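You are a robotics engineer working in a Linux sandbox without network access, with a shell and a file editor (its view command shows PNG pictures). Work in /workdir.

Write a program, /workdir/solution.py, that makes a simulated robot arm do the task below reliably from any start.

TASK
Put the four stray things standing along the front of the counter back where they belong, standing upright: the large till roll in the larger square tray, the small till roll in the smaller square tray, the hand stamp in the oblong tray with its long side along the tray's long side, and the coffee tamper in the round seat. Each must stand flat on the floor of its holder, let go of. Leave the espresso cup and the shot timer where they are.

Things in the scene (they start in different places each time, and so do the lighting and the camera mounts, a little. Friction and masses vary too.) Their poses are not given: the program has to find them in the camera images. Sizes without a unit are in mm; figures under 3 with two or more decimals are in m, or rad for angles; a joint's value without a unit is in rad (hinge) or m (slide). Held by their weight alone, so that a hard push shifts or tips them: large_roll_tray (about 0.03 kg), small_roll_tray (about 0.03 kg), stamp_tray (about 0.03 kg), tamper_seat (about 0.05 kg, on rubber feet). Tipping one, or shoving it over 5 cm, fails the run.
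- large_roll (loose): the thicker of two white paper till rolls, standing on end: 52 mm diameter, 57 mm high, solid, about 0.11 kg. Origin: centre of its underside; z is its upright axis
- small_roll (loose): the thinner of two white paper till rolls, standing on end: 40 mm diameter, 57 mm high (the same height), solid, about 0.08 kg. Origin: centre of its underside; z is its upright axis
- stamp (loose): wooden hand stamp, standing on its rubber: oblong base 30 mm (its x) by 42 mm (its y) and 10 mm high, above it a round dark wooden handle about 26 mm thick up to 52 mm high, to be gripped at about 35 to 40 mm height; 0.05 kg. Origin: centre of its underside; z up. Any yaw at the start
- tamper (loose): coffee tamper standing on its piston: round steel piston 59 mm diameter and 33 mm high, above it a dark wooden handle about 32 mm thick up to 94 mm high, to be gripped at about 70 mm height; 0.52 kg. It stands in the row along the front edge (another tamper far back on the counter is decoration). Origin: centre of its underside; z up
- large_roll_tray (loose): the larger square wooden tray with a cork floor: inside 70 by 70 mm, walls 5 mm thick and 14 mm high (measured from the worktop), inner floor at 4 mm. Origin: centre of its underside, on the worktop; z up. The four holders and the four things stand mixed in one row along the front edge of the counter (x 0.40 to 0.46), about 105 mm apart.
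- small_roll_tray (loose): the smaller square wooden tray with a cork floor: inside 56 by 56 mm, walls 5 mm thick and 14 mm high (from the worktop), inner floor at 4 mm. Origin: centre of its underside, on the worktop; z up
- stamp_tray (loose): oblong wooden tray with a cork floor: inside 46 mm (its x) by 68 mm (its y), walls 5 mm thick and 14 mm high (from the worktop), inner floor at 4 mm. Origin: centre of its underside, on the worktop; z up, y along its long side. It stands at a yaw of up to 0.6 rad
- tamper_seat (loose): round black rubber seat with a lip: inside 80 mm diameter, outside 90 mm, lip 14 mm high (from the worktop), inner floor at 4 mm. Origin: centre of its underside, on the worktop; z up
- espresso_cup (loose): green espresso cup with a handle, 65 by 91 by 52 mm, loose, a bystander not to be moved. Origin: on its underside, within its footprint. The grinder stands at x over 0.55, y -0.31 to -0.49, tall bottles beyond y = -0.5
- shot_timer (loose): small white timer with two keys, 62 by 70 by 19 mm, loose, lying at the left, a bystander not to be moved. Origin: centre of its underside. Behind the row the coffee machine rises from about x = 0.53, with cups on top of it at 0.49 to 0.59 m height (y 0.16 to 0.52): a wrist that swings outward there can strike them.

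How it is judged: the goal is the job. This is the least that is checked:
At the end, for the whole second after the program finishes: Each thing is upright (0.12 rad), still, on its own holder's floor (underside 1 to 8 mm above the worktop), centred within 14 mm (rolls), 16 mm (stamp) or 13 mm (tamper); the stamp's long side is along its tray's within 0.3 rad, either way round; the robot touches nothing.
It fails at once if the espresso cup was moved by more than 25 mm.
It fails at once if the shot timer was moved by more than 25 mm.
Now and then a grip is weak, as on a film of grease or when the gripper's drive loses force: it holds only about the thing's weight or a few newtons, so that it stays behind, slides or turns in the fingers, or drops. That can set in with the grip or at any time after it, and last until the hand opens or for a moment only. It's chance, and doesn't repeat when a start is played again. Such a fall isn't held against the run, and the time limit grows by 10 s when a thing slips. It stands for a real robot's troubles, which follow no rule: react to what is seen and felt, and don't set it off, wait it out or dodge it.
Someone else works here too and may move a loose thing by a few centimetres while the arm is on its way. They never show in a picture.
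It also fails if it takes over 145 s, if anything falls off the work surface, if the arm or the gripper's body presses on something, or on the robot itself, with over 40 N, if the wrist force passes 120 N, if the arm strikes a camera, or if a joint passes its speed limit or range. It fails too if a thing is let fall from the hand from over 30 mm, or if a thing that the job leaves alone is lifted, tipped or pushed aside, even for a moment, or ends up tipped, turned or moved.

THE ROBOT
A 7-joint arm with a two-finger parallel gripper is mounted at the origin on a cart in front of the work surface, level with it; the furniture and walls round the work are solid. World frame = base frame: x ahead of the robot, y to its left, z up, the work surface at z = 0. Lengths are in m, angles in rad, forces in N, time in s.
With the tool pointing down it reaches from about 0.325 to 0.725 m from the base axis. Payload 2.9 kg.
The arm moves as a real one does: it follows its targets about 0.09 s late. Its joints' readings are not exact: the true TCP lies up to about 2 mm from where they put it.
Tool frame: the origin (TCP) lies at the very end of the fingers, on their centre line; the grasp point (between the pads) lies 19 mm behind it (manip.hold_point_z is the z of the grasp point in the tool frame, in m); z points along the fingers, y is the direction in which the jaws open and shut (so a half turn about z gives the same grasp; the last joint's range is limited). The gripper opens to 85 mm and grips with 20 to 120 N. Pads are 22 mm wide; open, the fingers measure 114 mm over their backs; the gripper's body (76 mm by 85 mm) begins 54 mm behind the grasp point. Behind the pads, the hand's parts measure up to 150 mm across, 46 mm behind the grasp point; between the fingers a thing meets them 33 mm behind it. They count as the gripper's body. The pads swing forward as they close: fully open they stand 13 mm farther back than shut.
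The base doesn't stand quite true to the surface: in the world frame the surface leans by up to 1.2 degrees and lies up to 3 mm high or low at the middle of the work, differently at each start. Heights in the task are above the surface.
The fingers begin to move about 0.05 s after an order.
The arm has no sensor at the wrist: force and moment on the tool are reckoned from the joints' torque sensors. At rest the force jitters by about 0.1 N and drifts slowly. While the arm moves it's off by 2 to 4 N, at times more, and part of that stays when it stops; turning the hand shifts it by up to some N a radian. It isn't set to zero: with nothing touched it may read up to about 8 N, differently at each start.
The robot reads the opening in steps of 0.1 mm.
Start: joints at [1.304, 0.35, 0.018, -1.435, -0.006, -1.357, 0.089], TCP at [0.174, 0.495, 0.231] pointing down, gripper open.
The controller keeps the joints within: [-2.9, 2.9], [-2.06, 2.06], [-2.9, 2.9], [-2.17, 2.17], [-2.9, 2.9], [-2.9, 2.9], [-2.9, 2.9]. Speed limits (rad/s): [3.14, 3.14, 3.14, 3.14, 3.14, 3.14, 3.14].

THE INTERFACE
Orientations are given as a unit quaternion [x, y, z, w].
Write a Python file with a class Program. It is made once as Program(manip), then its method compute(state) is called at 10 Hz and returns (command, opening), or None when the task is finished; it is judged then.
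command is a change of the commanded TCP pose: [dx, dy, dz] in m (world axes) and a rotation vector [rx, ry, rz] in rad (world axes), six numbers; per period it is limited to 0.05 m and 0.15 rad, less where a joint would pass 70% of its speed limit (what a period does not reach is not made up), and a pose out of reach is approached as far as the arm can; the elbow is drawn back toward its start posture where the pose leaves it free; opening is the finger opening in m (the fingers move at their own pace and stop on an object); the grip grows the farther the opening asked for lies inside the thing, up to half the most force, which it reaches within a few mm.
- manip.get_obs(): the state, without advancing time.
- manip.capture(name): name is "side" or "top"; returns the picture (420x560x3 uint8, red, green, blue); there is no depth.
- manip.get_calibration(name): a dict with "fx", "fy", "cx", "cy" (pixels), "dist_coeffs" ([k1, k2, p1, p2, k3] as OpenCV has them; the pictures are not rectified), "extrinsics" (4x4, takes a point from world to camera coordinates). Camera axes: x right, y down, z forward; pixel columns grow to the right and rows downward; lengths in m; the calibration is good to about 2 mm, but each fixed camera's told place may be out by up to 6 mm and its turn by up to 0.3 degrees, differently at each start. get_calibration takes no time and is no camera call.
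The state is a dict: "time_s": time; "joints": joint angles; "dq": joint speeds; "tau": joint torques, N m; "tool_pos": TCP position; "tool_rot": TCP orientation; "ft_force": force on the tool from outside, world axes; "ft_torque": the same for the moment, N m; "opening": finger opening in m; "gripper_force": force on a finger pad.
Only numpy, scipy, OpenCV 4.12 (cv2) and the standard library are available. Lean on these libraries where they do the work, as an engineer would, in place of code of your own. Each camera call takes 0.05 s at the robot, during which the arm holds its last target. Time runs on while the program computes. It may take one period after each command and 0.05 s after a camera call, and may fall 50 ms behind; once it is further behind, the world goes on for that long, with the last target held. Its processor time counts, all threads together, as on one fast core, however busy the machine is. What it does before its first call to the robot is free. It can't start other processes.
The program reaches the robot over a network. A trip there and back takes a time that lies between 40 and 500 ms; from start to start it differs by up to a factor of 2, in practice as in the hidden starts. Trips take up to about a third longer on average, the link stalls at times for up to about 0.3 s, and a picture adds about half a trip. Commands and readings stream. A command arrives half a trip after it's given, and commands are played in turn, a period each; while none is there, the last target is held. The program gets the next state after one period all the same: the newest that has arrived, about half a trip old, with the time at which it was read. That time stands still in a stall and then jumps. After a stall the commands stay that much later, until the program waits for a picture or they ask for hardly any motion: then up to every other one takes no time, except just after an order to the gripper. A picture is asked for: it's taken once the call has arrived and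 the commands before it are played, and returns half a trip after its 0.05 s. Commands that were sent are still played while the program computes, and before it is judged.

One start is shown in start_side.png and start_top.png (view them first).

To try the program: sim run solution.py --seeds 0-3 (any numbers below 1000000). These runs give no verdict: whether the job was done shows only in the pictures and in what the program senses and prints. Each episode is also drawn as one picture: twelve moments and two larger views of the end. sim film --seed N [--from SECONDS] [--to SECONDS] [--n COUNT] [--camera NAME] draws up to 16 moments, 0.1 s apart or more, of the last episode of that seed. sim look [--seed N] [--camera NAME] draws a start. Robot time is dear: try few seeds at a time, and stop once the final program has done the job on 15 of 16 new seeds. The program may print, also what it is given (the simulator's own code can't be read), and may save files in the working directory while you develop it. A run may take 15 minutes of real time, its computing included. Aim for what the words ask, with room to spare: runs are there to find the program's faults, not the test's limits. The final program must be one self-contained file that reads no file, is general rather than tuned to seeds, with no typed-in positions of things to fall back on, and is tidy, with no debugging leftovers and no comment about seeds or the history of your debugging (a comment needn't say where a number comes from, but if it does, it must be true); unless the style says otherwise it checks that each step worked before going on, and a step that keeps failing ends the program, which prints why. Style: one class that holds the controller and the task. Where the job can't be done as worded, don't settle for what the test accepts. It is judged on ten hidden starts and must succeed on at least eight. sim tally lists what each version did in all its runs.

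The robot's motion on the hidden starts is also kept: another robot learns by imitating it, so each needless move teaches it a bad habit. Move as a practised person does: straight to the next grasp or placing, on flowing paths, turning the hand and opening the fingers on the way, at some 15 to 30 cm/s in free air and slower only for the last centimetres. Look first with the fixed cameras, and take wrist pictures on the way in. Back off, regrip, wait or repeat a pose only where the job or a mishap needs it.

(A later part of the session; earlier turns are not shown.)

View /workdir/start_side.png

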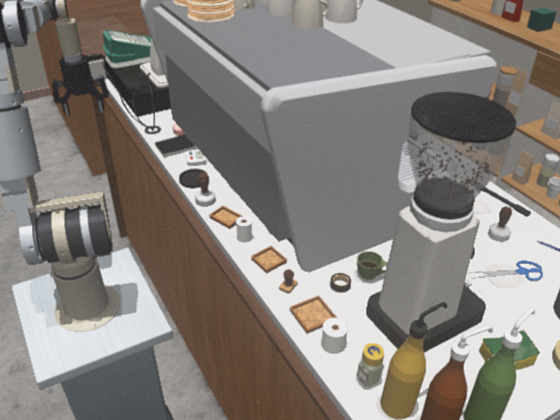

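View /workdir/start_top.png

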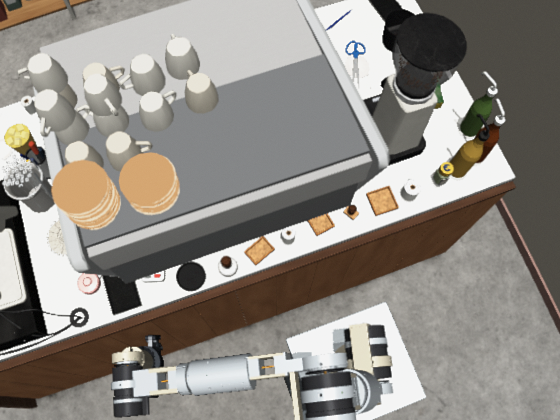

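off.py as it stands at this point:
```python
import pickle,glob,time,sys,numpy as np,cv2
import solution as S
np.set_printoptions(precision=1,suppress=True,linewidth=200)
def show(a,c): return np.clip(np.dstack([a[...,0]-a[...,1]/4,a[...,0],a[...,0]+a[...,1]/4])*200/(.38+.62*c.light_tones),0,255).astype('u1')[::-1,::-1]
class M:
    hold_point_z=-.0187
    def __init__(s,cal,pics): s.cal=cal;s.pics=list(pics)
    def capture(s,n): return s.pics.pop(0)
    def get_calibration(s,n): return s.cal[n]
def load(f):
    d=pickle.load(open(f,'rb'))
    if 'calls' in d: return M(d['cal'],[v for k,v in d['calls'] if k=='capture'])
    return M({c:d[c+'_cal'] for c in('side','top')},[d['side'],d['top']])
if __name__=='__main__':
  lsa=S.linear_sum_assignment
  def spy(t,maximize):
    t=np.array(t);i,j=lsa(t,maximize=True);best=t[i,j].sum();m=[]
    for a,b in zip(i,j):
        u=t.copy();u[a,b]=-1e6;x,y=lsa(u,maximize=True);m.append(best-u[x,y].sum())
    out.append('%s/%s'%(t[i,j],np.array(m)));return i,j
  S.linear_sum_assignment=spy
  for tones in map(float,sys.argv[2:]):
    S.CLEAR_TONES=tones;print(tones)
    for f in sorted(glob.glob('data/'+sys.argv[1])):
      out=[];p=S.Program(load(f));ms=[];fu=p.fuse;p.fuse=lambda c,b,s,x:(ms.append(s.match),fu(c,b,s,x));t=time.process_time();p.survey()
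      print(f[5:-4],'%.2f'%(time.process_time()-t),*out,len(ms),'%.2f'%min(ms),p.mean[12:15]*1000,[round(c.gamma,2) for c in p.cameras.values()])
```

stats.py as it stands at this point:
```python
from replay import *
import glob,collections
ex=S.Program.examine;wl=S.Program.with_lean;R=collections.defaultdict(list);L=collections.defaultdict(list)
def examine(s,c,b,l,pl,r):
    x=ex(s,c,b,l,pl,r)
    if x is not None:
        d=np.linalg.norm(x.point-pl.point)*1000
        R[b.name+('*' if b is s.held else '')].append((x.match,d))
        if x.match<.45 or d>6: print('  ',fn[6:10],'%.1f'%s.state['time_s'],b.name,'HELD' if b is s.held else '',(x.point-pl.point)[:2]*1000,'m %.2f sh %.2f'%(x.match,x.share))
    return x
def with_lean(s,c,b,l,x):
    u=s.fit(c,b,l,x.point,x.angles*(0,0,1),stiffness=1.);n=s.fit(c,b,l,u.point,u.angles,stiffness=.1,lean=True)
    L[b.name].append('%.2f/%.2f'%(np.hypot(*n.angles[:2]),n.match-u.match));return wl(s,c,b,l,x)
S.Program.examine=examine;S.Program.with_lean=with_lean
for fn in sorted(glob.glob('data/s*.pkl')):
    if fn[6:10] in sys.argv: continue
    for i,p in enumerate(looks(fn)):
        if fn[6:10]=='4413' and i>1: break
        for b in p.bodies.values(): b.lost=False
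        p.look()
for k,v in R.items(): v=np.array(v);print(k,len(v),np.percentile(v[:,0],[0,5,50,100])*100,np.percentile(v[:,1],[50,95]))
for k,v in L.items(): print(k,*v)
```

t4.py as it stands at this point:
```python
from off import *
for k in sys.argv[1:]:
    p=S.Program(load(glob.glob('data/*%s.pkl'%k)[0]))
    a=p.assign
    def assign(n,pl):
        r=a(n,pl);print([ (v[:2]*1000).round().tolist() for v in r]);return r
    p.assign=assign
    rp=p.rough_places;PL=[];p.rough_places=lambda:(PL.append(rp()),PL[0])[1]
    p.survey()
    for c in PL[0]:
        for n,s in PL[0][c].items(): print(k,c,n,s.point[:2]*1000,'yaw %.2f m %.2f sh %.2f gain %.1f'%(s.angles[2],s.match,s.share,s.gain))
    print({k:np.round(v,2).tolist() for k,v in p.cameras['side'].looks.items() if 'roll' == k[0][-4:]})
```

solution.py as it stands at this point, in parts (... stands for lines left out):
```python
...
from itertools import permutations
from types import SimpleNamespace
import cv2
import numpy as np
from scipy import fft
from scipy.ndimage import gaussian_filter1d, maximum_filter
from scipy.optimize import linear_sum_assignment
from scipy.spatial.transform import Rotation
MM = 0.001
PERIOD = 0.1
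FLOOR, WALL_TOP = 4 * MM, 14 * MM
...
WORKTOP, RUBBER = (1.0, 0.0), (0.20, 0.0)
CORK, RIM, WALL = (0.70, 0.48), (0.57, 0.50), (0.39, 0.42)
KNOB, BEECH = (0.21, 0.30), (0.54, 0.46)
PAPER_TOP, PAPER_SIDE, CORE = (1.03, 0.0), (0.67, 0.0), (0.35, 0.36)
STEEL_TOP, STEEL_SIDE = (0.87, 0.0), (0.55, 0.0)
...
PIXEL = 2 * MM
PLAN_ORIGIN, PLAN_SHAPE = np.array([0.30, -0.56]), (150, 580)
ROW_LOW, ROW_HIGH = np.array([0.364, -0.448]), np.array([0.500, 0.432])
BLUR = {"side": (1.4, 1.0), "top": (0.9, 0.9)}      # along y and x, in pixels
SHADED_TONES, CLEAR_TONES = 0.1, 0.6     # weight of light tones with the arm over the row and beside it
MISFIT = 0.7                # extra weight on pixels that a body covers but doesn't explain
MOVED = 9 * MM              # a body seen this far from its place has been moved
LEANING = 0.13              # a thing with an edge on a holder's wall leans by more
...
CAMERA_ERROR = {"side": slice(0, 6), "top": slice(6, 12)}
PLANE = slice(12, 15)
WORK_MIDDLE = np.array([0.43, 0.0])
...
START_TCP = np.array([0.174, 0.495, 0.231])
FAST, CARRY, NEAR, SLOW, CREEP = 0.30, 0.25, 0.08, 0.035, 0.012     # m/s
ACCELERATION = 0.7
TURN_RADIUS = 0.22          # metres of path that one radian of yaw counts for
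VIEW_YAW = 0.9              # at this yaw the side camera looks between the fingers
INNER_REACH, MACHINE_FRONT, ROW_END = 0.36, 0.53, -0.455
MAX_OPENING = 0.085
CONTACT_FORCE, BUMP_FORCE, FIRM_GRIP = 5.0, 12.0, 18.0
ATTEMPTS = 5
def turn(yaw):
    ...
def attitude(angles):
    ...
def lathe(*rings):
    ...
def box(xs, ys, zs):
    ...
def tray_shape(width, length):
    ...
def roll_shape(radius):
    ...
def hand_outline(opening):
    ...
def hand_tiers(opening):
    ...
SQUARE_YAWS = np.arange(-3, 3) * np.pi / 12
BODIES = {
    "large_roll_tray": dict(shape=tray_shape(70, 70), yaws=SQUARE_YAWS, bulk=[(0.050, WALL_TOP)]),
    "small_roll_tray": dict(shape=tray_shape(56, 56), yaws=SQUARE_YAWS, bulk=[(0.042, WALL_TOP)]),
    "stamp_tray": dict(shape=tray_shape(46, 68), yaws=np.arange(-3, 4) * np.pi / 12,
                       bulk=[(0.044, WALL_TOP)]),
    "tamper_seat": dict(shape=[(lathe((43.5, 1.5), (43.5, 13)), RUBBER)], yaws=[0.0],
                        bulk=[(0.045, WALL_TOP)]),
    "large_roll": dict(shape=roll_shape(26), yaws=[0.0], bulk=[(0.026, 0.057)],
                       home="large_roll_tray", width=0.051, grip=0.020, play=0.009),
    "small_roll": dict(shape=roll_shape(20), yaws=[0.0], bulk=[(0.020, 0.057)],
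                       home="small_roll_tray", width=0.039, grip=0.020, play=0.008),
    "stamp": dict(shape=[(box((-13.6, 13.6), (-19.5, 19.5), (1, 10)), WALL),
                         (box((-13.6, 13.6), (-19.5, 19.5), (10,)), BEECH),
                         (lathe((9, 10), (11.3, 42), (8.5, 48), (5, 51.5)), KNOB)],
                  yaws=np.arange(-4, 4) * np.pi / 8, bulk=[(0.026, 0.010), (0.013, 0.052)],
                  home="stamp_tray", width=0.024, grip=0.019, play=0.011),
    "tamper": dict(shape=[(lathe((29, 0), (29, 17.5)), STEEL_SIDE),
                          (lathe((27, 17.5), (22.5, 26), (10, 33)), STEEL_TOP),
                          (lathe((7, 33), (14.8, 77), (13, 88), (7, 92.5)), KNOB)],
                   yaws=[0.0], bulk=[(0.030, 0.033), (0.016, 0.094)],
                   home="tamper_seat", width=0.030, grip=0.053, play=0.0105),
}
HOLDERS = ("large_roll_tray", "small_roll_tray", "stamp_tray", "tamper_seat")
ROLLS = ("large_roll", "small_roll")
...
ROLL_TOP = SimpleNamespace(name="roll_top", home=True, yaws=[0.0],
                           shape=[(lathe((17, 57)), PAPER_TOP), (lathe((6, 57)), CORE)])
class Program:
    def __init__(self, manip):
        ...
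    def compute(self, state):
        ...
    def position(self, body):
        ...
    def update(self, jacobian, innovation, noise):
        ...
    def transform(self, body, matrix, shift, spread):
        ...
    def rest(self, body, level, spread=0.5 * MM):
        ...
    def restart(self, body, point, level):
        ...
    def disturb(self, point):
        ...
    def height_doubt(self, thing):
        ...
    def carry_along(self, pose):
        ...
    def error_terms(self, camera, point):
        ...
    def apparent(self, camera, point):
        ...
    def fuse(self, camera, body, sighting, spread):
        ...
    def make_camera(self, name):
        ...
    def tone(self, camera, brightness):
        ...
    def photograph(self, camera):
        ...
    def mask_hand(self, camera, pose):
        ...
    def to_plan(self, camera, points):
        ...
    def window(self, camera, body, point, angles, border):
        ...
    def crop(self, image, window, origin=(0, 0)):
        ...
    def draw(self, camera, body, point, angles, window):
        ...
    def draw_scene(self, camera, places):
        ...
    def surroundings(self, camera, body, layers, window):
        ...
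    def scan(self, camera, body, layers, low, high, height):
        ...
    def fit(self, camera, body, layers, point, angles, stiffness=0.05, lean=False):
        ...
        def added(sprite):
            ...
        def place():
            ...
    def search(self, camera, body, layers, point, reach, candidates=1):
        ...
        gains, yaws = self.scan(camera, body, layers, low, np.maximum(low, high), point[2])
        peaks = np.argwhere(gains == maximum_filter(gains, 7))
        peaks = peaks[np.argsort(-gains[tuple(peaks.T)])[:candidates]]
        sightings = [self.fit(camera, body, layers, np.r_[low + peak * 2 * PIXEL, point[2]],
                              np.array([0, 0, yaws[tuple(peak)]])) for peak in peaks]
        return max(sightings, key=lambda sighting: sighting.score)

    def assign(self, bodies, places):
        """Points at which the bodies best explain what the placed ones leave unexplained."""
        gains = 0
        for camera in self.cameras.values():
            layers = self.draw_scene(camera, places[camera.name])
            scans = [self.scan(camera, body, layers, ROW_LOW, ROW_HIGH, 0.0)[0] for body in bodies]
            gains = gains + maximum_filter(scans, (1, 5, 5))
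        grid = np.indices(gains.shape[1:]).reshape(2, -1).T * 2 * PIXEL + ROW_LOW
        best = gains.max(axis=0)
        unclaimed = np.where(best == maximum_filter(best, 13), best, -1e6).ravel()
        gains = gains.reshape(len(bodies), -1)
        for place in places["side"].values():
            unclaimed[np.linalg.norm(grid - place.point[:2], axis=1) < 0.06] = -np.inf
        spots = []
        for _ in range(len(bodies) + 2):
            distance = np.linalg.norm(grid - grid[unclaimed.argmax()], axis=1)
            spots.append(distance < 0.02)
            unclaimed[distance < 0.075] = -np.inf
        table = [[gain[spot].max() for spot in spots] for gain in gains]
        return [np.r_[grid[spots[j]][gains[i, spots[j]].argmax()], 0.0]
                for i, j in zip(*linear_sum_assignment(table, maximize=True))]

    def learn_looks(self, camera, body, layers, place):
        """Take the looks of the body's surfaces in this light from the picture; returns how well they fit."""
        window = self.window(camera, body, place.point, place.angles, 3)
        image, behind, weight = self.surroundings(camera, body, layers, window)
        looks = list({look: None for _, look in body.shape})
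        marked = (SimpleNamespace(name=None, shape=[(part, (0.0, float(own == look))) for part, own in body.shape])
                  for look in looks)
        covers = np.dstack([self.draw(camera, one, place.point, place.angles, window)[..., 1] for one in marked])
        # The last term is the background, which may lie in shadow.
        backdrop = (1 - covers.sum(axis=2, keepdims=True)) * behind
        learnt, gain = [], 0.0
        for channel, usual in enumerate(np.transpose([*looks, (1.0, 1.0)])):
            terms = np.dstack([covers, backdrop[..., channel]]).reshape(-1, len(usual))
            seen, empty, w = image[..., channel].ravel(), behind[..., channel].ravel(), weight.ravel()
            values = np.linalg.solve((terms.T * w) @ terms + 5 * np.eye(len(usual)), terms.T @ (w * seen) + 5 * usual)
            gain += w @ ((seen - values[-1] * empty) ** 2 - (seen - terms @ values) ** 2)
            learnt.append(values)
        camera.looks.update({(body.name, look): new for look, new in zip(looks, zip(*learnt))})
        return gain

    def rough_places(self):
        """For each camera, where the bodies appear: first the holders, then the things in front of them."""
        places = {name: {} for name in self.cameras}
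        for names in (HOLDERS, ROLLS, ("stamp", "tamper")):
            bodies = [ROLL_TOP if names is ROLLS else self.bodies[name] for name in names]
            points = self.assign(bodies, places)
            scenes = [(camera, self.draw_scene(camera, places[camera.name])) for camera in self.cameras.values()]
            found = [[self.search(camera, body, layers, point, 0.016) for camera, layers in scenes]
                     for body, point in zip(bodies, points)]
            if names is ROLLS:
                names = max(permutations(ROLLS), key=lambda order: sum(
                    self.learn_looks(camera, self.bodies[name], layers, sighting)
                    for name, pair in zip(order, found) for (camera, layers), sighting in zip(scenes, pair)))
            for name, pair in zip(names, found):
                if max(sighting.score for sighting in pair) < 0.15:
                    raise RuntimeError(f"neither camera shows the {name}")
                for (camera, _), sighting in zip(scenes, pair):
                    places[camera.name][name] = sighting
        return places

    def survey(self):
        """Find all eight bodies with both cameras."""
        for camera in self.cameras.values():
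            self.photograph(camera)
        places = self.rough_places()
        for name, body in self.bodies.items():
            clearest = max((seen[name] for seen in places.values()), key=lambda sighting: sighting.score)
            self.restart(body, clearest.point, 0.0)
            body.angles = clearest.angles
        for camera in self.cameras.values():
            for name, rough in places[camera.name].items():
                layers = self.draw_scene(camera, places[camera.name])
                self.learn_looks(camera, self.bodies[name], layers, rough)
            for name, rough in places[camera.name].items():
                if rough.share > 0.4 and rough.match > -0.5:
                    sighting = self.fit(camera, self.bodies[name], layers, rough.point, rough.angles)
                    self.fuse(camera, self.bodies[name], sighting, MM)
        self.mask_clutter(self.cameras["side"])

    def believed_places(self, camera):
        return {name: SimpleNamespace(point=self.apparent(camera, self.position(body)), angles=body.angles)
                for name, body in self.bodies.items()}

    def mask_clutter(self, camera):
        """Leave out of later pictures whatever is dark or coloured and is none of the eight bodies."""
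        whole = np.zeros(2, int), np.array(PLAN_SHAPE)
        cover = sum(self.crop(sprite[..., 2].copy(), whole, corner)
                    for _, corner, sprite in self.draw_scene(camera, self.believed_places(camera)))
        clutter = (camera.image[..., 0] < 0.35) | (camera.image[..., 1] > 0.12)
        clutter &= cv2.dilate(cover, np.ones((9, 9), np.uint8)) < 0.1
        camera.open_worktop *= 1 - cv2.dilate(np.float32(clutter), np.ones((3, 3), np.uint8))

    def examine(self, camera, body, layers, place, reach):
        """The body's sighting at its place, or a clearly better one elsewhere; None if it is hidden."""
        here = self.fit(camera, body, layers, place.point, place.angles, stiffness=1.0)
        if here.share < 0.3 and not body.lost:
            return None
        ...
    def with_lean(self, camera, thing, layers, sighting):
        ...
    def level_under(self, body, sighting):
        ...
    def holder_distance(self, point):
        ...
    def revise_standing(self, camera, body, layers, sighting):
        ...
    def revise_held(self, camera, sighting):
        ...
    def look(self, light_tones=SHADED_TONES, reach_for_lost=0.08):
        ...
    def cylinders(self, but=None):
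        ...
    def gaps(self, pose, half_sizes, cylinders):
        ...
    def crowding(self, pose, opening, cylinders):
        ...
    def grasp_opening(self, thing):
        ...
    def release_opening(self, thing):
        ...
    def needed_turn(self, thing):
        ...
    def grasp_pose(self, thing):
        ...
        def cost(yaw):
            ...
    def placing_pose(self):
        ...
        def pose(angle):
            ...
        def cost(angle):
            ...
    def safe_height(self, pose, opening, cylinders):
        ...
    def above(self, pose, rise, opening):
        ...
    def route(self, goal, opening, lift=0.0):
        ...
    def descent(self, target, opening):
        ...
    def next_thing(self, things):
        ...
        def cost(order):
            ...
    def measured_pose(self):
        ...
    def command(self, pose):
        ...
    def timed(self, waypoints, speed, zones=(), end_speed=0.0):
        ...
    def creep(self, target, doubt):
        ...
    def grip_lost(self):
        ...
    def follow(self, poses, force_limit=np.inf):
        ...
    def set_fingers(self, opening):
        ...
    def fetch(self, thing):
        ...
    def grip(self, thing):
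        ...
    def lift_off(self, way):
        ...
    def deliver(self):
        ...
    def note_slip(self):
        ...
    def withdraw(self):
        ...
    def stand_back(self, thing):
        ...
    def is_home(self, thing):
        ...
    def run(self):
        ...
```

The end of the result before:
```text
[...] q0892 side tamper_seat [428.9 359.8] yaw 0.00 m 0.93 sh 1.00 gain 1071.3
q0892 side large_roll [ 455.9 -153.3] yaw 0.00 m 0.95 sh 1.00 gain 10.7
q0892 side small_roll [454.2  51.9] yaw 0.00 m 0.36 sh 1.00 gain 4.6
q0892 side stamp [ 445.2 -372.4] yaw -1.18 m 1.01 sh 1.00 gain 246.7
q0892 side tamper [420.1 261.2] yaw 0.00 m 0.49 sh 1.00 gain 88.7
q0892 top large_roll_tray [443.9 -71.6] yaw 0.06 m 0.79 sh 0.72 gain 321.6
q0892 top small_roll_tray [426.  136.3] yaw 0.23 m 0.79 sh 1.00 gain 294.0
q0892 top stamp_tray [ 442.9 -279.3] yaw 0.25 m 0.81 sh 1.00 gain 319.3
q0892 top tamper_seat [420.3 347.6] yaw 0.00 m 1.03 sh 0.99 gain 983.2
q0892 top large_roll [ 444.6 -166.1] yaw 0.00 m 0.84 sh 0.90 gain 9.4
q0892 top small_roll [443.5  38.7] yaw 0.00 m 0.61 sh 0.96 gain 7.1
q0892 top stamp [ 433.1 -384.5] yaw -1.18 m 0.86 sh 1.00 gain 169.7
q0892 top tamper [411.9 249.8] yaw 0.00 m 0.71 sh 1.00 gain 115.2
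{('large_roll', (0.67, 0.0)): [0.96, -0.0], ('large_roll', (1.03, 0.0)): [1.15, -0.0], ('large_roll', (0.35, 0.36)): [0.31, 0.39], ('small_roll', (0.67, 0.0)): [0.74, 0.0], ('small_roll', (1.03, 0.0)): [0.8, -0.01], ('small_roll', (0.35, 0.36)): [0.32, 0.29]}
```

```bash
cd /workdir && export OMP_NUM_THREADS=1; python3 - <<'E'
s=open('solution.py').read()
a=s.index('    def assign(self');b=s.index('    def learn_looks')
old=s[a:b]
new=old.replace('def assign(self, bodies, places):','def assign(self, bodies, places, offsets):').replace('''            layers = self.draw_scene(camera, places[camera.name])
            scans = [self.scan(camera, body, layers, ROW_LOW, ROW_HIGH, 0.0)[0] for body in bodies]
''','''            layers, offset = self.draw_scene(camera, places[camera.name]), offsets[camera.name][:2]
            scans = [self.scan(camera, body, layers, ROW_LOW + offset, ROW_HIGH + offset, 0.0)[0]
                     for body in bodies]
''').replace("np.linalg.norm(grid - place.point[:2], axis=1) < 0.06","np.linalg.norm(grid - (place.point - offsets[\"side\"])[:2], axis=1) < 0.06")
s=s.replace(old,new)
a=s.index('    def rough_places');b=s.index('    def believed_places')
s=s[:a]+'''    def rough_places(self):
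        """For each camera, where the bodies appear: first the holders, then the things in front of them."""
        cameras = list(self.cameras.values())
        places = {name: {} for name in self.cameras}
        offsets = {name: np.zeros(3) for name in self.cameras}      # by which the cameras disagree
        for names in (HOLDERS, ROLLS, ("stamp", "tamper")):
            bodies = [ROLL_TOP if names is ROLLS else self.bodies[name] for name in names]
            points = self.assign(bodies, places, offsets)
            scenes = [self.draw_scene(camera, places[camera.name]) for camera in cameras]
            found = [[self.search(camera, body, [] if body is ROLL_TOP else layers,
                                  point + offsets[camera.name], 0.02 if names is HOLDERS else 0.016)
                      for camera, layers in zip(cameras, scenes)] for body, point in zip(bodies, points)]
            if names is HOLDERS:
                half = np.median([side.point - top.point for side, top in found], axis=0) / 2
                offsets = {"side": half, "top": -half}
            if names is ROLLS:
                names = max(permutations(ROLLS), key=lambda order: sum(
                    self.learn_looks(camera, self.bodies[name], layers, sighting)
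                    for name, pair in zip(order, found) for camera, layers, sighting in zip(cameras, scenes, pair)))
            for name, pair in zip(names, found):
                if max(sighting.score for sighting in pair) < 0.15:
                    raise RuntimeError(f"neither camera shows the {name}")
                for camera, sighting in zip(cameras, pair):
                    places[camera.name][name] = sighting
        for camera in cameras:      # the holders once more, now that it is known what hides them
            seen = places[camera.name]
            layers = self.draw_scene(camera, seen)
            seen.update({name: self.search(camera, self.bodies[name], layers, seen[name].point, 0.012)
                         for name in HOLDERS})
        return places

    def survey(self):
        """Find all eight bodies with both cameras."""
        for camera in self.cameras.values():
            self.photograph(camera)
        places = self.rough_places()
        for name, body in self.bodies.items():
            clearest = max((seen[name] for seen in places.values()), key=lambda sighting: sighting.score)
            self.restart(body, clearest.point, 0.0)
            body.angles = clearest.angles
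        for camera in self.cameras.values():
            seen = places[camera.name]
            for name, rough in seen.items():
                self.learn_looks(camera, self.bodies[name], self.draw_scene(camera, seen), rough)
            layers = self.draw_scene(camera, seen)
            for name, rough in seen.items():
                if rough.share > 0.4 and rough.match > -0.5:
                    sighting = self.fit(camera, self.bodies[name], layers, rough.point, rough.angles)
                    self.fuse(camera, self.bodies[name], sighting, MM)
        self.mask_clutter(self.cameras["side"])

'''+s[b:]
open('solution.py','w').write(s)
E
sed -i 's/def assign(n,pl):/def assign(*n):/; s/r=a(n,pl)/r=a(*n)/' t4.py; python3 surv.py '[pqs]*' 1; python3 t4.py q0530 q0892 | grep -v top
```

```text
p0_857 0.38 112 [27.7  6.6  0.   0. ] 140 size 48.1 n 16 res 0.8 tamper minscore 0.94 [-0.   1.5 11.1]
p1_560 0.38 78 [8.7 4.8 0.  0. ] 111 size 69.9 n 16 res 0.9 tamper minscore 0.86 [ 0.2  1.1 14.9]
p2_814 0.37 100 [27.8  6.7  0.   0. ] 113 size 127.0 n 16 res 0.3 large_roll_tray minscore 0.93 [-0.4  0.7 -3.3]
p3_435 0.38 119 [29.2  5.6  0.   0. ] 109 size 47.1 n 16 res 0.9 small_roll minscore 0.95 [-0.7 -2.   2.7]
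p4_56 0.39 93 [25.7  5.9  0.  -2.3] 121 size 115.6 n 16 res 0.8 tamper minscore 0.79 [ 0.  -0.9  0.9]
p5_439 0.38 94 [6.  4.9 0.  0. ] 118 size 84.7 n 16 res 0.5 tamper_seat minscore 0.99 [0.5 0.3 0.6]
p6_495 0.37 109 [5.5 4.3 0.  0. ] 98 size 138.2 n 16 res 0.5 large_roll_tray minscore 0.53 [ 0.1 -0.3 20.6]
p7_765 0.37 117 [5.5 5.3 0.  0. ] 100 size 151.3 n 16 res 0.5 small_roll minscore 0.76 [-0.1  0.4 15.8]
q0317 0.36 112 [5.8 3.5 0.  0. ] 105 size 73.9 n 16 res 0.4 small_roll minscore 0.79 [-0.5 -0.5  3. ]
q0530 0.36 97 [15.5  4.8  0.  -0.6] 35 size 155.1 n 16 res 0.7 large_roll minscore 0.74 [  0.8   2.1 -18.5]
q0831 0.37 83 [22.1  5.   0.   0. ] 47 size 170.1 n 16 res 0.5 tamper minscore 0.53 [ -0.    0.5 -13. ]
q0892 0.38 90 [4.2 2.4 0.  0. ] 47 size 42.6 n 16 res 4.1 small_roll minscore 0.59 [ 0.7  1.1 -5.3]
q0901 0.37 108 [4.4 3.5 0.  0. ] 97 size 20.8 n 16 res 0.8 tamper minscore 0.86 [-0.2  0.2 16.2]
q1686 0.37 122 [29.7 13.3  0.   0. ] 140 size 151.0 n 16 res 0.6 small_roll minscore 0.79 [-0.6 -0.4 11.4]
q2125 0.35 113 [7.1 5.4 0.  0. ] 131 size 160.8 n 16 res 0.7 stamp minscore 0.93 [-0.   0.4  6.9]
q2292 0.35 133 [10.   4.7  0.   0. ] 94 size 198.7 n 16 res 0.4 tamper_seat minscore 0.68 [-0.2  0.1 -0.4]
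q2688 0.36 103 [5.8 5.1 1.1 0. ] 89 size 144.2 n 16 res 0.5 small_roll minscore 0.69 [-0.3  0.6 10.9]
q2985 0.35 108 [22.4  5.3  0.   0. ] 124 size 193.1 n 16 res 0.4 large_roll_tray minscore 0.66 [-0.8 -1.3  2.9]
q3061 0.38 69 [21.5  5.4  0.   0. ] 134 size 155.8 n 16 res 0.6 tamper minscore 0.74 [-0.3 -2.3 10.5]
q3132 0.38 115 [19.6 16.9  1.3  0. ] 101 size 87.8 n 16 res 0.8 tamper minscore 0.87 [-1.2 -0.1 10. ]
q3400 0.37 102 [18.8  4.2  0.   0. ] 91 size 147.0 n 16 res 0.3 large_roll_tray minscore 0.63 [-0.4 -0.2 -9.3]
q3866 0.36 104 [17.5  6.6  0.   0. ] 124 size 79.0 n 16 res 0.7 tamper_seat minscore 0.93 [0.6 1.4 3.6]
q4152 0.38 81 [42.4  7.4  0.   0. ] 121 size 92.5 n 16 res 0.6 tamper_seat minscore 0.93 [-0.8  0.1 -5.6]
q4319 0.39 113 [17.5  7.1  0.   0. ] 124 size 111.4 n 16 res 0.7 tamper minscore 0.89 [-0.3  1.9  1.9]
q4462 0.38 102 [22.9  4.9  0.   0. ] 105 size 89.8 n 16 res 0.5 small_roll minscore 0.86 [ 0.1 -1.2  5.4]
q4719 0.37 108 [31.8  4.3  0.   0. ] 95 size 137.9 n 16 res 0.4 small_roll minscore 0.85 [-0.  -0.8 10.7]
q6353 0.37 105 [4.7 4.2 0.  0. ] 104 size 56.6 n 16 res 0.3 tamper minscore 0.73 [-0.3 -0.7  8.9]
q6657 0.37 114 [19.9  5.5  0.   0. ] 113 size 138.6 n 16 res 0.6 tamper_seat minscore 0.82 [ 0.2 -0.2 -9.4]
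q6795 0.38 106 [7.  6.2 0.  0. ] 110 size 145.7 n 16 res 0.4 tamper minscore 0.86 [-0.3  1.4 -8. ]
q6802 0.40 91 [31.1  5.4  0.  -0. ] 36 size 35.1 n 16 res 0.7 tamper minscore 0.83 [-0.3 -1.2 16.3]
q6826 0.39 100 [27.9  6.6  0.   0. ] 107 size 85.7 n 16 res 1.0 large_roll minscore 0.85 [-0.3 -0.7  8.3]
q6985 0.37 114 [15.3  6.6  0.   0. ] 44 size 112.5 n 16 res 1.0 tamper minscore 0.98 [-0.1 -0.8 -2.9]
q7744 0.38 92 [11.7  7.2  0.   0. ] 119 size 90.4 n 16 res 0.5 tamper minscore 0.87 [  0.4   2.  -12.5]
q7910 0.37 111 [11.6  5.5  0.  -0. ] 122 size 96.7 n 16 res 1.3 tamper minscore 0.68 [ 0.3  3.1 10.3]
q8025 0.39 62 [19.   8.2  0.   0. ] 88 size 68.2 n 16 res 0.8 tamper_seat minscore 0.53 [-0.2  1.   5.4]
q8175 0.38 128 [5.  4.7 0.  0. ] 104 size 82.3 n 16 res 0.8 tamper minscore 0.76 [  0.1   3.  -12.6]
q8653 0.38 106 [8.9 5.8 0.  0. ] 121 size 144.1 n 16 res 0.9 tamper minscore 0.82 [ 0.1 -1.  -5.3]
q9163 0.38 94 [5.7 4.4 0.  0. ] 103 size 98.6 n 16 res 0.4 small_roll minscore 0.82 [-0.   0.6 12.2]
q9239 0.38 108 [21.8  5.5  0.   0. ] 112 size 289.0 n 16 res 0.6 tamper_seat minscore 0.76 [-0.   0.4 -4.2]
q9513 0.39 110 [47.4 12.5  0.   0. ] 30 size 130.9 n 16 res 0.5 tamper minscore 0.82 [-0.4 -1.4 -1.4]
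s0219 0.39 122 [6.6 6.2 0.  0. ] 96 size 97.6 n 16 res 0.4 small_roll minscore 0.92 [-0.5  0.  13.5]
s0529 0.38 97 [23.6 16.7  0.   0. ] 83 size 143.6 n 16 res 0.5 tamper minscore 0.84 [-0.7 -0.8 14.9]
s2095 0.37 102 [12.7  5.9  0.   0. ] 128 size 118.3 n 16 res 0.5 tamper minscore 0.91 [-0.  -0.2  6.4]
s3040 0.37 101 [6.2 4.6 0.  0. ] 101 size 104.6 n 16 res 0.4 large_roll minscore 0.80 [  0.3  -0.2 -10.2]
s3763 0.38 92 [17.7  6.6  0.   0. ] 113 size 128.2 n 16 res 0.6 tamper minscore 0.83 [ 0.2 -0.8 -0.8]
s4334 0.38 110 [6.  4.8 0.  0. ] 74 size 43.6 n 16 res 0.5 stamp_tray minscore 0.77 [-0.6  0.2 -6.4]
s4413 0.38 80 [31.8  5.9  0.   0. ] 81 size 228.6 n 16 res 0.5 tamper minscore 0.72 [ 0.4 -1.2 12.9]
s5458 0.37 135 [ 6.8  6.4  0.  -0.8] 83 size 118.9 n 16 res 0.4 tamper minscore 0.98 [ 0.1  0.5 -2.7]
s5631 0.37 69 [25.  13.6  0.   0. ] 42 size 137.8 n 16 res 0.5 large_roll minscore 0.90 [-0.5 -0.3 12.8]
s6075 0.36 123 [10.8  6.6  0.   0. ] 36 size 148.7 n 16 res 0.9 tamper minscore 0.88 [-0.6 -1.5 -8.8]
s6399 0.36 104 [5.6 4.2 0.  0. ] 103 size 85.8 n 16 res 0.5 tamper minscore 0.86 [ 0.   0.4 10.9]
s7271 0.36 100 [14.9  6.   0.   0. ] 97 size 147.7 n 16 res 0.4 large_roll minscore 0.54 [ 0.   0.8 -9.3]
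s7310 0.36 93 [8.2 4.1 0.  0. ] 71 size 86.7 n 16 res 0.6 tamper_seat minscore 0.77 [  0.1   2.5 -19.4]
s7654 0.37 61 [18.6  5.8  0.   0. ] 112 size 120.4 n 16 res 2.3 tamper minscore 0.86 [-0.   1.1 -3.6]
s8754 0.36 135 [20.4  6.6  0.   0. ] 120 size 155.3 n 16 res 0.2 stamp minscore 0.86 [-0.3 -0.1 -2.7]
[[420.0, 140.0], [416.0, 360.0], [444.0, -276.0], [444.0, -56.0]]
[[412.0, 244.0], [436.0, -376.0]]
[[440.0, -180.0], [432.0, 32.0]]
q0530 side large_roll_tray [426.3 149.3] yaw -0.05 m 0.87 sh 0.95 gain 598.4
q0530 side small_roll_tray [424.7 364.9] yaw 0.00 m 0.82 sh 0.85 gain 384.1
q0530 side stamp_tray [ 453.7 -265.5] yaw 0.02 m 0.90 sh 0.98 gain 416.8
q0530 side tamper_seat [451.3 -44.5] yaw 0.00 m 0.95 sh 1.00 gain 1031.9
q0530 side large_roll [424.3 252.6] yaw 0.00 m 0.66 sh 1.00 gain 7.3
q0530 side small_roll [ 447.1 -359.6] yaw 0.00 m 0.86 sh 1.00 gain 9.8
q0530 side stamp [ 449.8 -163.5] yaw 1.20 m 0.88 sh 1.00 gain 254.5
q0530 side tamper [441.7  44.9] yaw 0.00 m 0.96 sh 0.99 gain 389.4
{('large_roll', (0.67, 0.0)): [0.61, 0.0], ('large_roll', (1.03, 0.0)): [1.07, -0.01], ('large_roll', (0.35, 0.36)): [0.37, 0.24], ('small_roll', (0.67, 0.0)): [0.61, 0.0], ('small_roll', (1.03, 0.0)): [1.07, -0.01], ('small_roll', (0.35, 0.36)): [0.3, 0.26]}
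[[444.0, -64.0], [428.0, 140.0], [448.0, -276.0], [420.0, 352.0]]
[[444.0, -168.0], [444.0, 40.0]]
[[432.0, -388.0], [408.0, 248.0]]
q0892 side large_roll_tray [455.1 -59.7] yaw 0.05 m 1.07 sh 0.86 gain 652.9
q0892 side small_roll_tray [435.3 148.3] yaw 0.25 m 1.07 sh 0.98 gain 565.5
q0892 side stamp_tray [ 455.  -267.6] yaw 0.27 m 1.09 sh 1.00 gain 529.6
q0892 side tamper_seat [428.3 360.2] yaw 0.00 m 1.02 sh 0.64 gain 742.1
q0892 side large_roll [ 455.9 -153.2] yaw 0.00 m 0.96 sh 1.00 gain 10.6
q0892 side small_roll [454.5  51.3] yaw 0.00 m 0.27 sh 1.00 gain 3.1
q0892 side stamp [ 445.1 -372.4] yaw -1.19 m 1.00 sh 1.00 gain 247.0
q0892 side tamper [420.1 261.5] yaw 0.00 m 0.48 sh 1.00 gain 87.7
{('large_roll', (0.67, 0.0)): [0.96, -0.0], ('large_roll', (1.03, 0.0)): [1.15, -0.02], ('large_roll', (0.35, 0.36)): [0.31, 0.39], ('small_roll', (0.67, 0.0)): [0.74, 0.0], ('small_roll', (1.03, 0.0)): [0.81, -0.01], ('small_roll', (0.35, 0.36)): [0.31, 0.29]}
```

```bash
cd /workdir && export OMP_NUM_THREADS=1; cat > t5.py <<'E'
from off import *
import inspect
lsa=S.linear_sum_assignment
def spy(t,maximize):
    f=inspect.currentframe().f_back.f_locals
    if len(t)==2 and f['bodies'][0].name=='stamp':
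        print(np.array(t)); print([(f['grid'][s].mean(0)*1000).round().tolist() for s in f['spots']])
    return lsa(t,maximize=True)
S.linear_sum_assignment=spy
for k in sys.argv[1:]:
    p=S.Program(load(glob.glob('data/*%s.pkl'%k)[0]));p.survey();print(k,[(n,(p.position(b)[:2]*1000).round().tolist()) for n,b in p.bodies.items()])
E
python3 t5.py q0530 q0831 q6802 q9513 s6075
```

```text
[[ 19.2  99.6  64.3  -8.4]
 [119.6 -43.1  -0.   -1.6]]
[[432.0, 31.0], [441.0, -180.0], [472.0, 96.0], [484.0, 421.0]]
q0530 [('large_roll_tray', [422.0, 143.0]), ('small_roll_tray', [421.0, 363.0]), ('stamp_tray', [446.0, -276.0]), ('tamper_seat', [445.0, -54.0]), ('large_roll', [421.0, 248.0]), ('small_roll', [440.0, -371.0]), ('stamp', [443.0, -174.0]), ('tamper', [437.0, 37.0])]
[[ 31.9 101.4  54.2 -84.2]
 [127.2 -35.6  -9.8  -0.7]]
[[416.0, 29.0], [432.0, -176.0], [459.0, 92.0], [441.0, 421.0]]
q0831 [('large_roll_tray', [418.0, 145.0]), ('small_roll_tray', [420.0, 346.0]), ('stamp_tray', [445.0, -63.0]), ('tamper_seat', [440.0, -279.0]), ('large_roll', [409.0, 243.0]), ('small_roll', [438.0, -381.0]), ('stamp', [440.0, -168.0]), ('tamper', [426.0, 35.0])]
[[ 25.1 100.6  64.4 -43.5]
 [139.7 -34.3  -5.5  -5.5]]
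[[432.0, 39.0], [432.0, -176.0], [476.0, 108.0], [489.0, 421.0]]
q6802 [('large_roll_tray', [425.0, 160.0]), ('small_roll_tray', [457.0, -271.0]), ('stamp_tray', [456.0, -49.0]), ('tamper_seat', [430.0, 358.0]), ('large_roll', [454.0, -370.0]), ('small_roll', [429.0, 256.0]), ('stamp', [440.0, -169.0]), ('tamper', [439.0, 43.0])]
[[  8.8 102.3  72.6  -7.9]
 [119.6 -33.2   2.4   0.1]]
[[428.0, 35.0], [428.0, -380.0], [472.0, 104.0], [489.0, 421.0]]
q9513 [('large_roll_tray', [438.0, -67.0]), ('small_roll_tray', [438.0, -274.0]), ('stamp_tray', [415.0, 150.0]), ('tamper_seat', [422.0, 354.0]), ('large_roll', [408.0, 253.0]), ('small_roll', [431.0, -168.0]), ('stamp', [438.0, -374.0]), ('tamper', [438.0, 42.0])]
[[ 30.  104.4  68.6  11.3]
 [132.4  -9.1  -0.4 -28.4]]
[[432.0, 43.0], [403.0, 245.0], [472.0, 108.0], [455.0, -441.0]]
s6075 [('large_roll_tray', [426.0, 163.0]), ('small_roll_tray', [427.0, 368.0]), ('stamp_tray', [452.0, -271.0]), ('tamper_seat', [452.0, -53.0]), ('large_roll', [436.0, -161.0]), ('small_roll', [438.0, -376.0]), ('stamp', [412.0, 256.0]), ('tamper', [439.0, 53.0])]
```

```bash
cd /workdir && export OMP_NUM_THREADS=1; sed -i 's/for names in (HOLDERS, ROLLS, ("stamp", "tamper")):/for names in (HOLDERS, ROLLS, ["tamper"], ["stamp"]):/' solution.py; python3 surv.py '[pqs]*' 1 | awk '{$1=$1};1' | sed 's/minscore.*//' ; python3 stats.py | tail -50
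```

```text
p0_857 0.41 112 [27.7 6.6 0. 0. ] 141 118 size 48.1 n 16 res 0.8 tamper 
p1_560 0.42 78 [8.7 4.8 0. 0. ] 111 131 size 69.9 n 16 res 0.9 tamper 
p2_814 0.38 100 [27.8 6.7 0. 0. ] 113 134 size 127.0 n 16 res 0.3 large_roll_tray 
p3_435 0.38 119 [29.2 5.6 0. 0. ] 136 109 size 47.1 n 16 res 0.9 small_roll 
p4_56 0.39 93 [25.7 5.9 0. -2.3] 113 105 size 115.6 n 16 res 0.8 tamper 
p5_439 0.39 94 [6. 4.9 0. 0. ] 113 130 size 84.7 n 16 res 0.5 tamper_seat 
p6_495 0.38 109 [5.5 4.3 0. 0. ] 72 122 size 138.2 n 16 res 0.5 large_roll_tray 
p7_765 0.38 117 [5.5 5.3 0. 0. ] 124 100 size 151.3 n 16 res 0.5 small_roll 
q0317 0.37 112 [5.8 3.5 0. 0. ] 105 111 size 73.9 n 16 res 0.4 small_roll 
q0530 0.36 97 [15.5 4.8 0. -0.6] 110 100 size 155.1 n 16 res 0.7 large_roll 
q0831 0.36 83 [22.1 5. 0. 0. ] 123 104 size 170.1 n 16 res 0.5 tamper 
q0892 0.37 90 [4.2 2.4 0. 0. ] 47 122 size 42.6 n 16 res 4.1 small_roll 
q0901 0.37 108 [4.4 3.5 0. 0. ] 86 97 size 20.8 n 16 res 0.8 tamper 
q1686 0.36 122 [29.7 13.3 0. 0. ] 153 90 size 151.0 n 16 res 0.6 small_roll 
q2125 0.36 113 [7.1 5.4 0. 0. ] 133 101 size 160.8 n 16 res 0.7 stamp 
q2292 0.36 133 [10. 4.7 0. 0. ] 94 116 size 198.7 n 16 res 0.4 tamper_seat 
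q2688 0.36 103 [5.8 5.1 1.1 0. ] 117 89 size 144.2 n 16 res 0.5 small_roll 
q2985 0.36 108 [22.4 5.3 0. 0. ] 112 98 size 193.1 n 16 res 0.4 large_roll_tray 
q3061 0.37 69 [21.5 5.4 0. 0. ] 111 97 size 155.8 n 16 res 0.6 tamper 
q3132 0.37 115 [19.6 16.9 1.3 0. ] 101 105 size 87.8 n 16 res 0.8 tamper 
q3400 0.37 102 [18.8 4.2 0. 0. ] 91 110 size 147.0 n 16 res 0.3 large_roll_tray 
q3866 0.37 104 [17.5 6.6 0. 0. ] 123 138 size 79.0 n 16 res 0.7 tamper_seat 
q4152 0.38 81 [42.4 7.4 0. 0. ] 131 106 size 92.5 n 16 res 0.6 tamper_seat 
q4319 0.39 113 [17.5 7.1 0. 0. ] 124 122 size 111.4 n 16 res 0.7 tamper 
q4462 0.38 102 [22.9 4.9 0. 0. ] 110 93 size 89.8 n 16 res 0.5 small_roll 
q4719 0.37 108 [31.8 4.3 0. 0. ] 95 113 size 137.9 n 16 res 0.4 small_roll 
q6353 0.36 105 [4.7 4.2 0. 0. ] 104 111 size 56.6 n 16 res 0.3 tamper 
q6657 0.36 114 [19.9 5.5 0. 0. ] 123 113 size 138.6 n 16 res 0.6 tamper_seat 
q6795 0.37 106 [7. 6.2 0. 0. ] 110 127 size 145.7 n 16 res 0.4 tamper 
q6802 0.38 91 [31.1 5.4 0. -0. ] 135 105 size 35.1 n 16 res 0.7 tamper 
q6826 0.38 100 [27.9 6.6 0. 0. ] 94 134 size 85.7 n 16 res 1.0 large_roll 
q6985 0.35 114 [15.3 6.6 0. 0. ] 139 110 size 112.5 n 16 res 1.0 tamper 
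q7744 0.36 92 [11.7 7.2 0. 0. ] 126 118 size 90.4 n 16 res 0.5 tamper 
q7910 0.36 111 [11.6 5.5 0. -0. ] 115 140 size 96.7 n 16 res 1.3 tamper 
q8025 0.38 62 [19. 8.2 0. 0. ] 61 103 size 68.2 n 16 res 0.8 tamper_seat 
q8175 0.38 128 [5. 4.7 0. 0. ] 91 135 size 82.3 n 16 res 0.8 tamper 
q8653 0.38 106 [8.9 5.8 0. 0. ] 110 108 size 144.1 n 16 res 0.9 tamper 
q9163 0.38 94 [5.7 4.4 0. 0. ] 108 103 size 98.6 n 16 res 0.4 small_roll 
q9239 0.37 108 [21.8 5.5 0. 0. ] 112 125 size 289.0 n 16 res 0.6 tamper_seat 
q9513 0.38 110 [47.4 12.5 0. 0. ] 107 102 size 130.9 n 16 res 0.5 tamper 
s0219 0.39 122 [6.6 6.2 0. 0. ] 102 96 size 97.6 n 16 res 0.4 small_roll 
s0529 0.38 97 [23.6 16.7 0. 0. ] 96 83 size 143.6 n 16 res 0.5 tamper 
s2095 0.37 102 [12.7 5.9 0. 0. ] 116 130 size 118.3 n 16 res 0.5 tamper 
s3040 0.36 101 [6.2 4.6 0. 0. ] 101 109 size 104.6 n 16 res 0.4 large_roll 
s3763 0.38 92 [17.7 6.6 0. 0. ] 118 113 size 128.2 n 16 res 0.6 tamper 
s4334 0.38 110 [6. 4.8 0. 0. ] 74 93 size 43.6 n 16 res 0.5 stamp_tray 
s4413 0.39 80 [31.8 5.9 0. 0. ] 113 81 size 228.6 n 16 res 0.5 tamper 
s5458 0.36 135 [ 6.8 6.4 0. -0.8] 83 113 size 118.9 n 16 res 0.4 tamper 
s5631 0.37 69 [25. 13.6 0. 0. ] 140 113 size 137.8 n 16 res 0.5 large_roll 
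s6075 0.38 123 [10.8 6.6 0. 0. ] 124 93 size 148.7 n 16 res 0.9 tamper 
s6399 0.38 104 [5.6 4.2 0. 0. ] 103 104 size 85.8 n 16 res 0.5 tamper 
s7271 0.38 100 [14.9 6. 0. 0. ] 98 97 size 147.7 n 16 res 0.4 large_roll 
s7310 0.37 93 [8.2 4.1 0. 0. ] 73 71 size 86.7 n 16 res 0.6 tamper_seat 
s7654 0.40 61 [18.6 5.8 0. 0. ] 112 124 size 120.4 n 16 res 2.3 tamper 
s8754 0.38 135 [20.4 6.6 0. 0. ] 131 105 size 155.3 n 16 res 0.2 stamp 
   0529 6.3 large_roll HELD [-4.8  4.2] m 1.04 sh 0.96
   0529 31.0 small_roll HELD [-1.  -6.9] m 0.97 sh 0.91
   1817 6.7 large_roll  [-12.6  22.4] m 1.08 sh 1.00
   1817 6.7 tamper HELD [-0.7  7. ] m 0.89 sh 0.43
   1817 6.7 tamper HELD [-0.6  7. ] m 0.89 sh 0.43
   1817 30.2 large_roll HELD [-3.1 -7.2] m 1.01 sh 0.91
   2095 3.7 large_roll  [-16.3 -26.1] m 0.99 sh 0.99
   2095 13.2 small_roll  [ -3.8 -57.8] m 0.64 sh 1.00
   3040 8.7 large_roll  [19.8 -3.4] m 0.77 sh 1.00
   3040 23.0 stamp  [-1.7 -0.9] m 0.42 sh 0.47
   3040 27.7 stamp  [-1.1  0. ] m 0.36 sh 1.00
   3040 30.3 stamp  [-1.1  0.1] m 0.32 sh 1.00
   4334 26.6 stamp HELD [ -5.8 -31. ] m 0.73 sh 0.54
The stamp has slid 20 mm in the fingers.
   4563 7.0 tamper HELD [-4.5  4.2] m 0.43 sh 0.47
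   4563 15.2 tamper  [1.5 1.8] m 0.32 sh 1.00
   4563 19.1 tamper  [0.3 0.8] m 0.42 sh 1.00
   4563 22.0 tamper  [1.1 0.5] m 0.31 sh 1.00
   4563 25.0 tamper  [1.1 0.5] m 0.28 sh 1.00
   4563 28.8 tamper  [1.3 0.5] m 0.29 sh 1.00
   4563 31.4 tamper  [1.2 0.5] m 0.28 sh 1.00
   5458 6.8 large_roll  [-18.3 -10.7] m 0.58 sh 1.00
   5458 6.8 stamp HELD [-2.6  3.7] m 0.33 sh 0.31
   5458 6.8 stamp HELD [-2.6  3.7] m 0.33 sh 0.31
   6075 11.0 tamper  [-8.7  6.4] m 0.69 sh 0.47
   6075 21.5 tamper  [ 9.6 -1.9] m 0.79 sh 0.66
   6075 25.6 large_roll  [-6.3  9.6] m 0.94 sh 1.00
   6075 28.3 large_roll HELD [-2.   6.1] m 1.01 sh 0.80
   6399 11.7 stamp HELD [-3.7  4.8] m 0.80 sh 0.50
   6399 19.1 large_roll  [30.4 17.5] m 0.84 sh 1.00
   7271 18.1 large_roll  [10.9 -7.6] m -1.41 sh 1.00
   8754 7.1 large_roll  [ 8.8 12.7] m 0.58 sh 1.00
   8754 14.2 tamper HELD [4.1 5.5] m 0.76 sh 0.37
   8754 21.4 stamp_tray  [-0.5 -1.4] m 0.38 sh 0.87
large_roll_tray 136 [ 49.   64.5  98.2 113.2] [0.8 1.7]
small_roll_tray 135 [ 45.6  73.1  96.8 113.4] [0.6 1.4]
stamp_tray 134 [ 38.1  75.9  97.5 115.4] [0.7 1.6]
tamper_seat 121 [ 61.2  80.7  89.3 145.2] [0.8 3. ]
large_roll 124 [-141.5   59.1   95.   111.7] [ 0.8 13.1]
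small_roll 117 [ 58.6  60.8  97.6 112. ] [1.  2.4]
stamp 117 [ 32.3  63.2  86.7 119.2] [0.8 3. ]
tamper 110 [ 27.8  47.5  83.8 100.5] [0.8 2.5]
tamper* 14 [ 43.   64.3  89.  119.6] [4.3 7. ]
small_roll* 12 [ 88.8  93.1 104.  107.2] [3.5 6.4]
large_roll* 16 [ 98.1  99.4 101.8 103.7] [3.7 6.8]
stamp* 10 [33.1 33.1 72.4 92. ] [ 3.9 20.1]
large_roll 0.11/-0.03 0.15/-0.01 0.00/0.02 0.05/0.02 0.11/0.00 0.11/0.06 0.07/0.00 0.02/0.03 0.12/-0.00 0.08/0.06 0.30/-0.00
tamper 0.11/0.05 0.11/0.01 0.01/0.00 0.15/0.10 0.09/-0.02 0.02/0.00
stamp 0.11/0.20 0.04/-0.02 0.06/0.01
small_roll 0.06/0.02 0.07/0.04 0.08/-0.02 0.05/-0.01 0.06/-0.01
```

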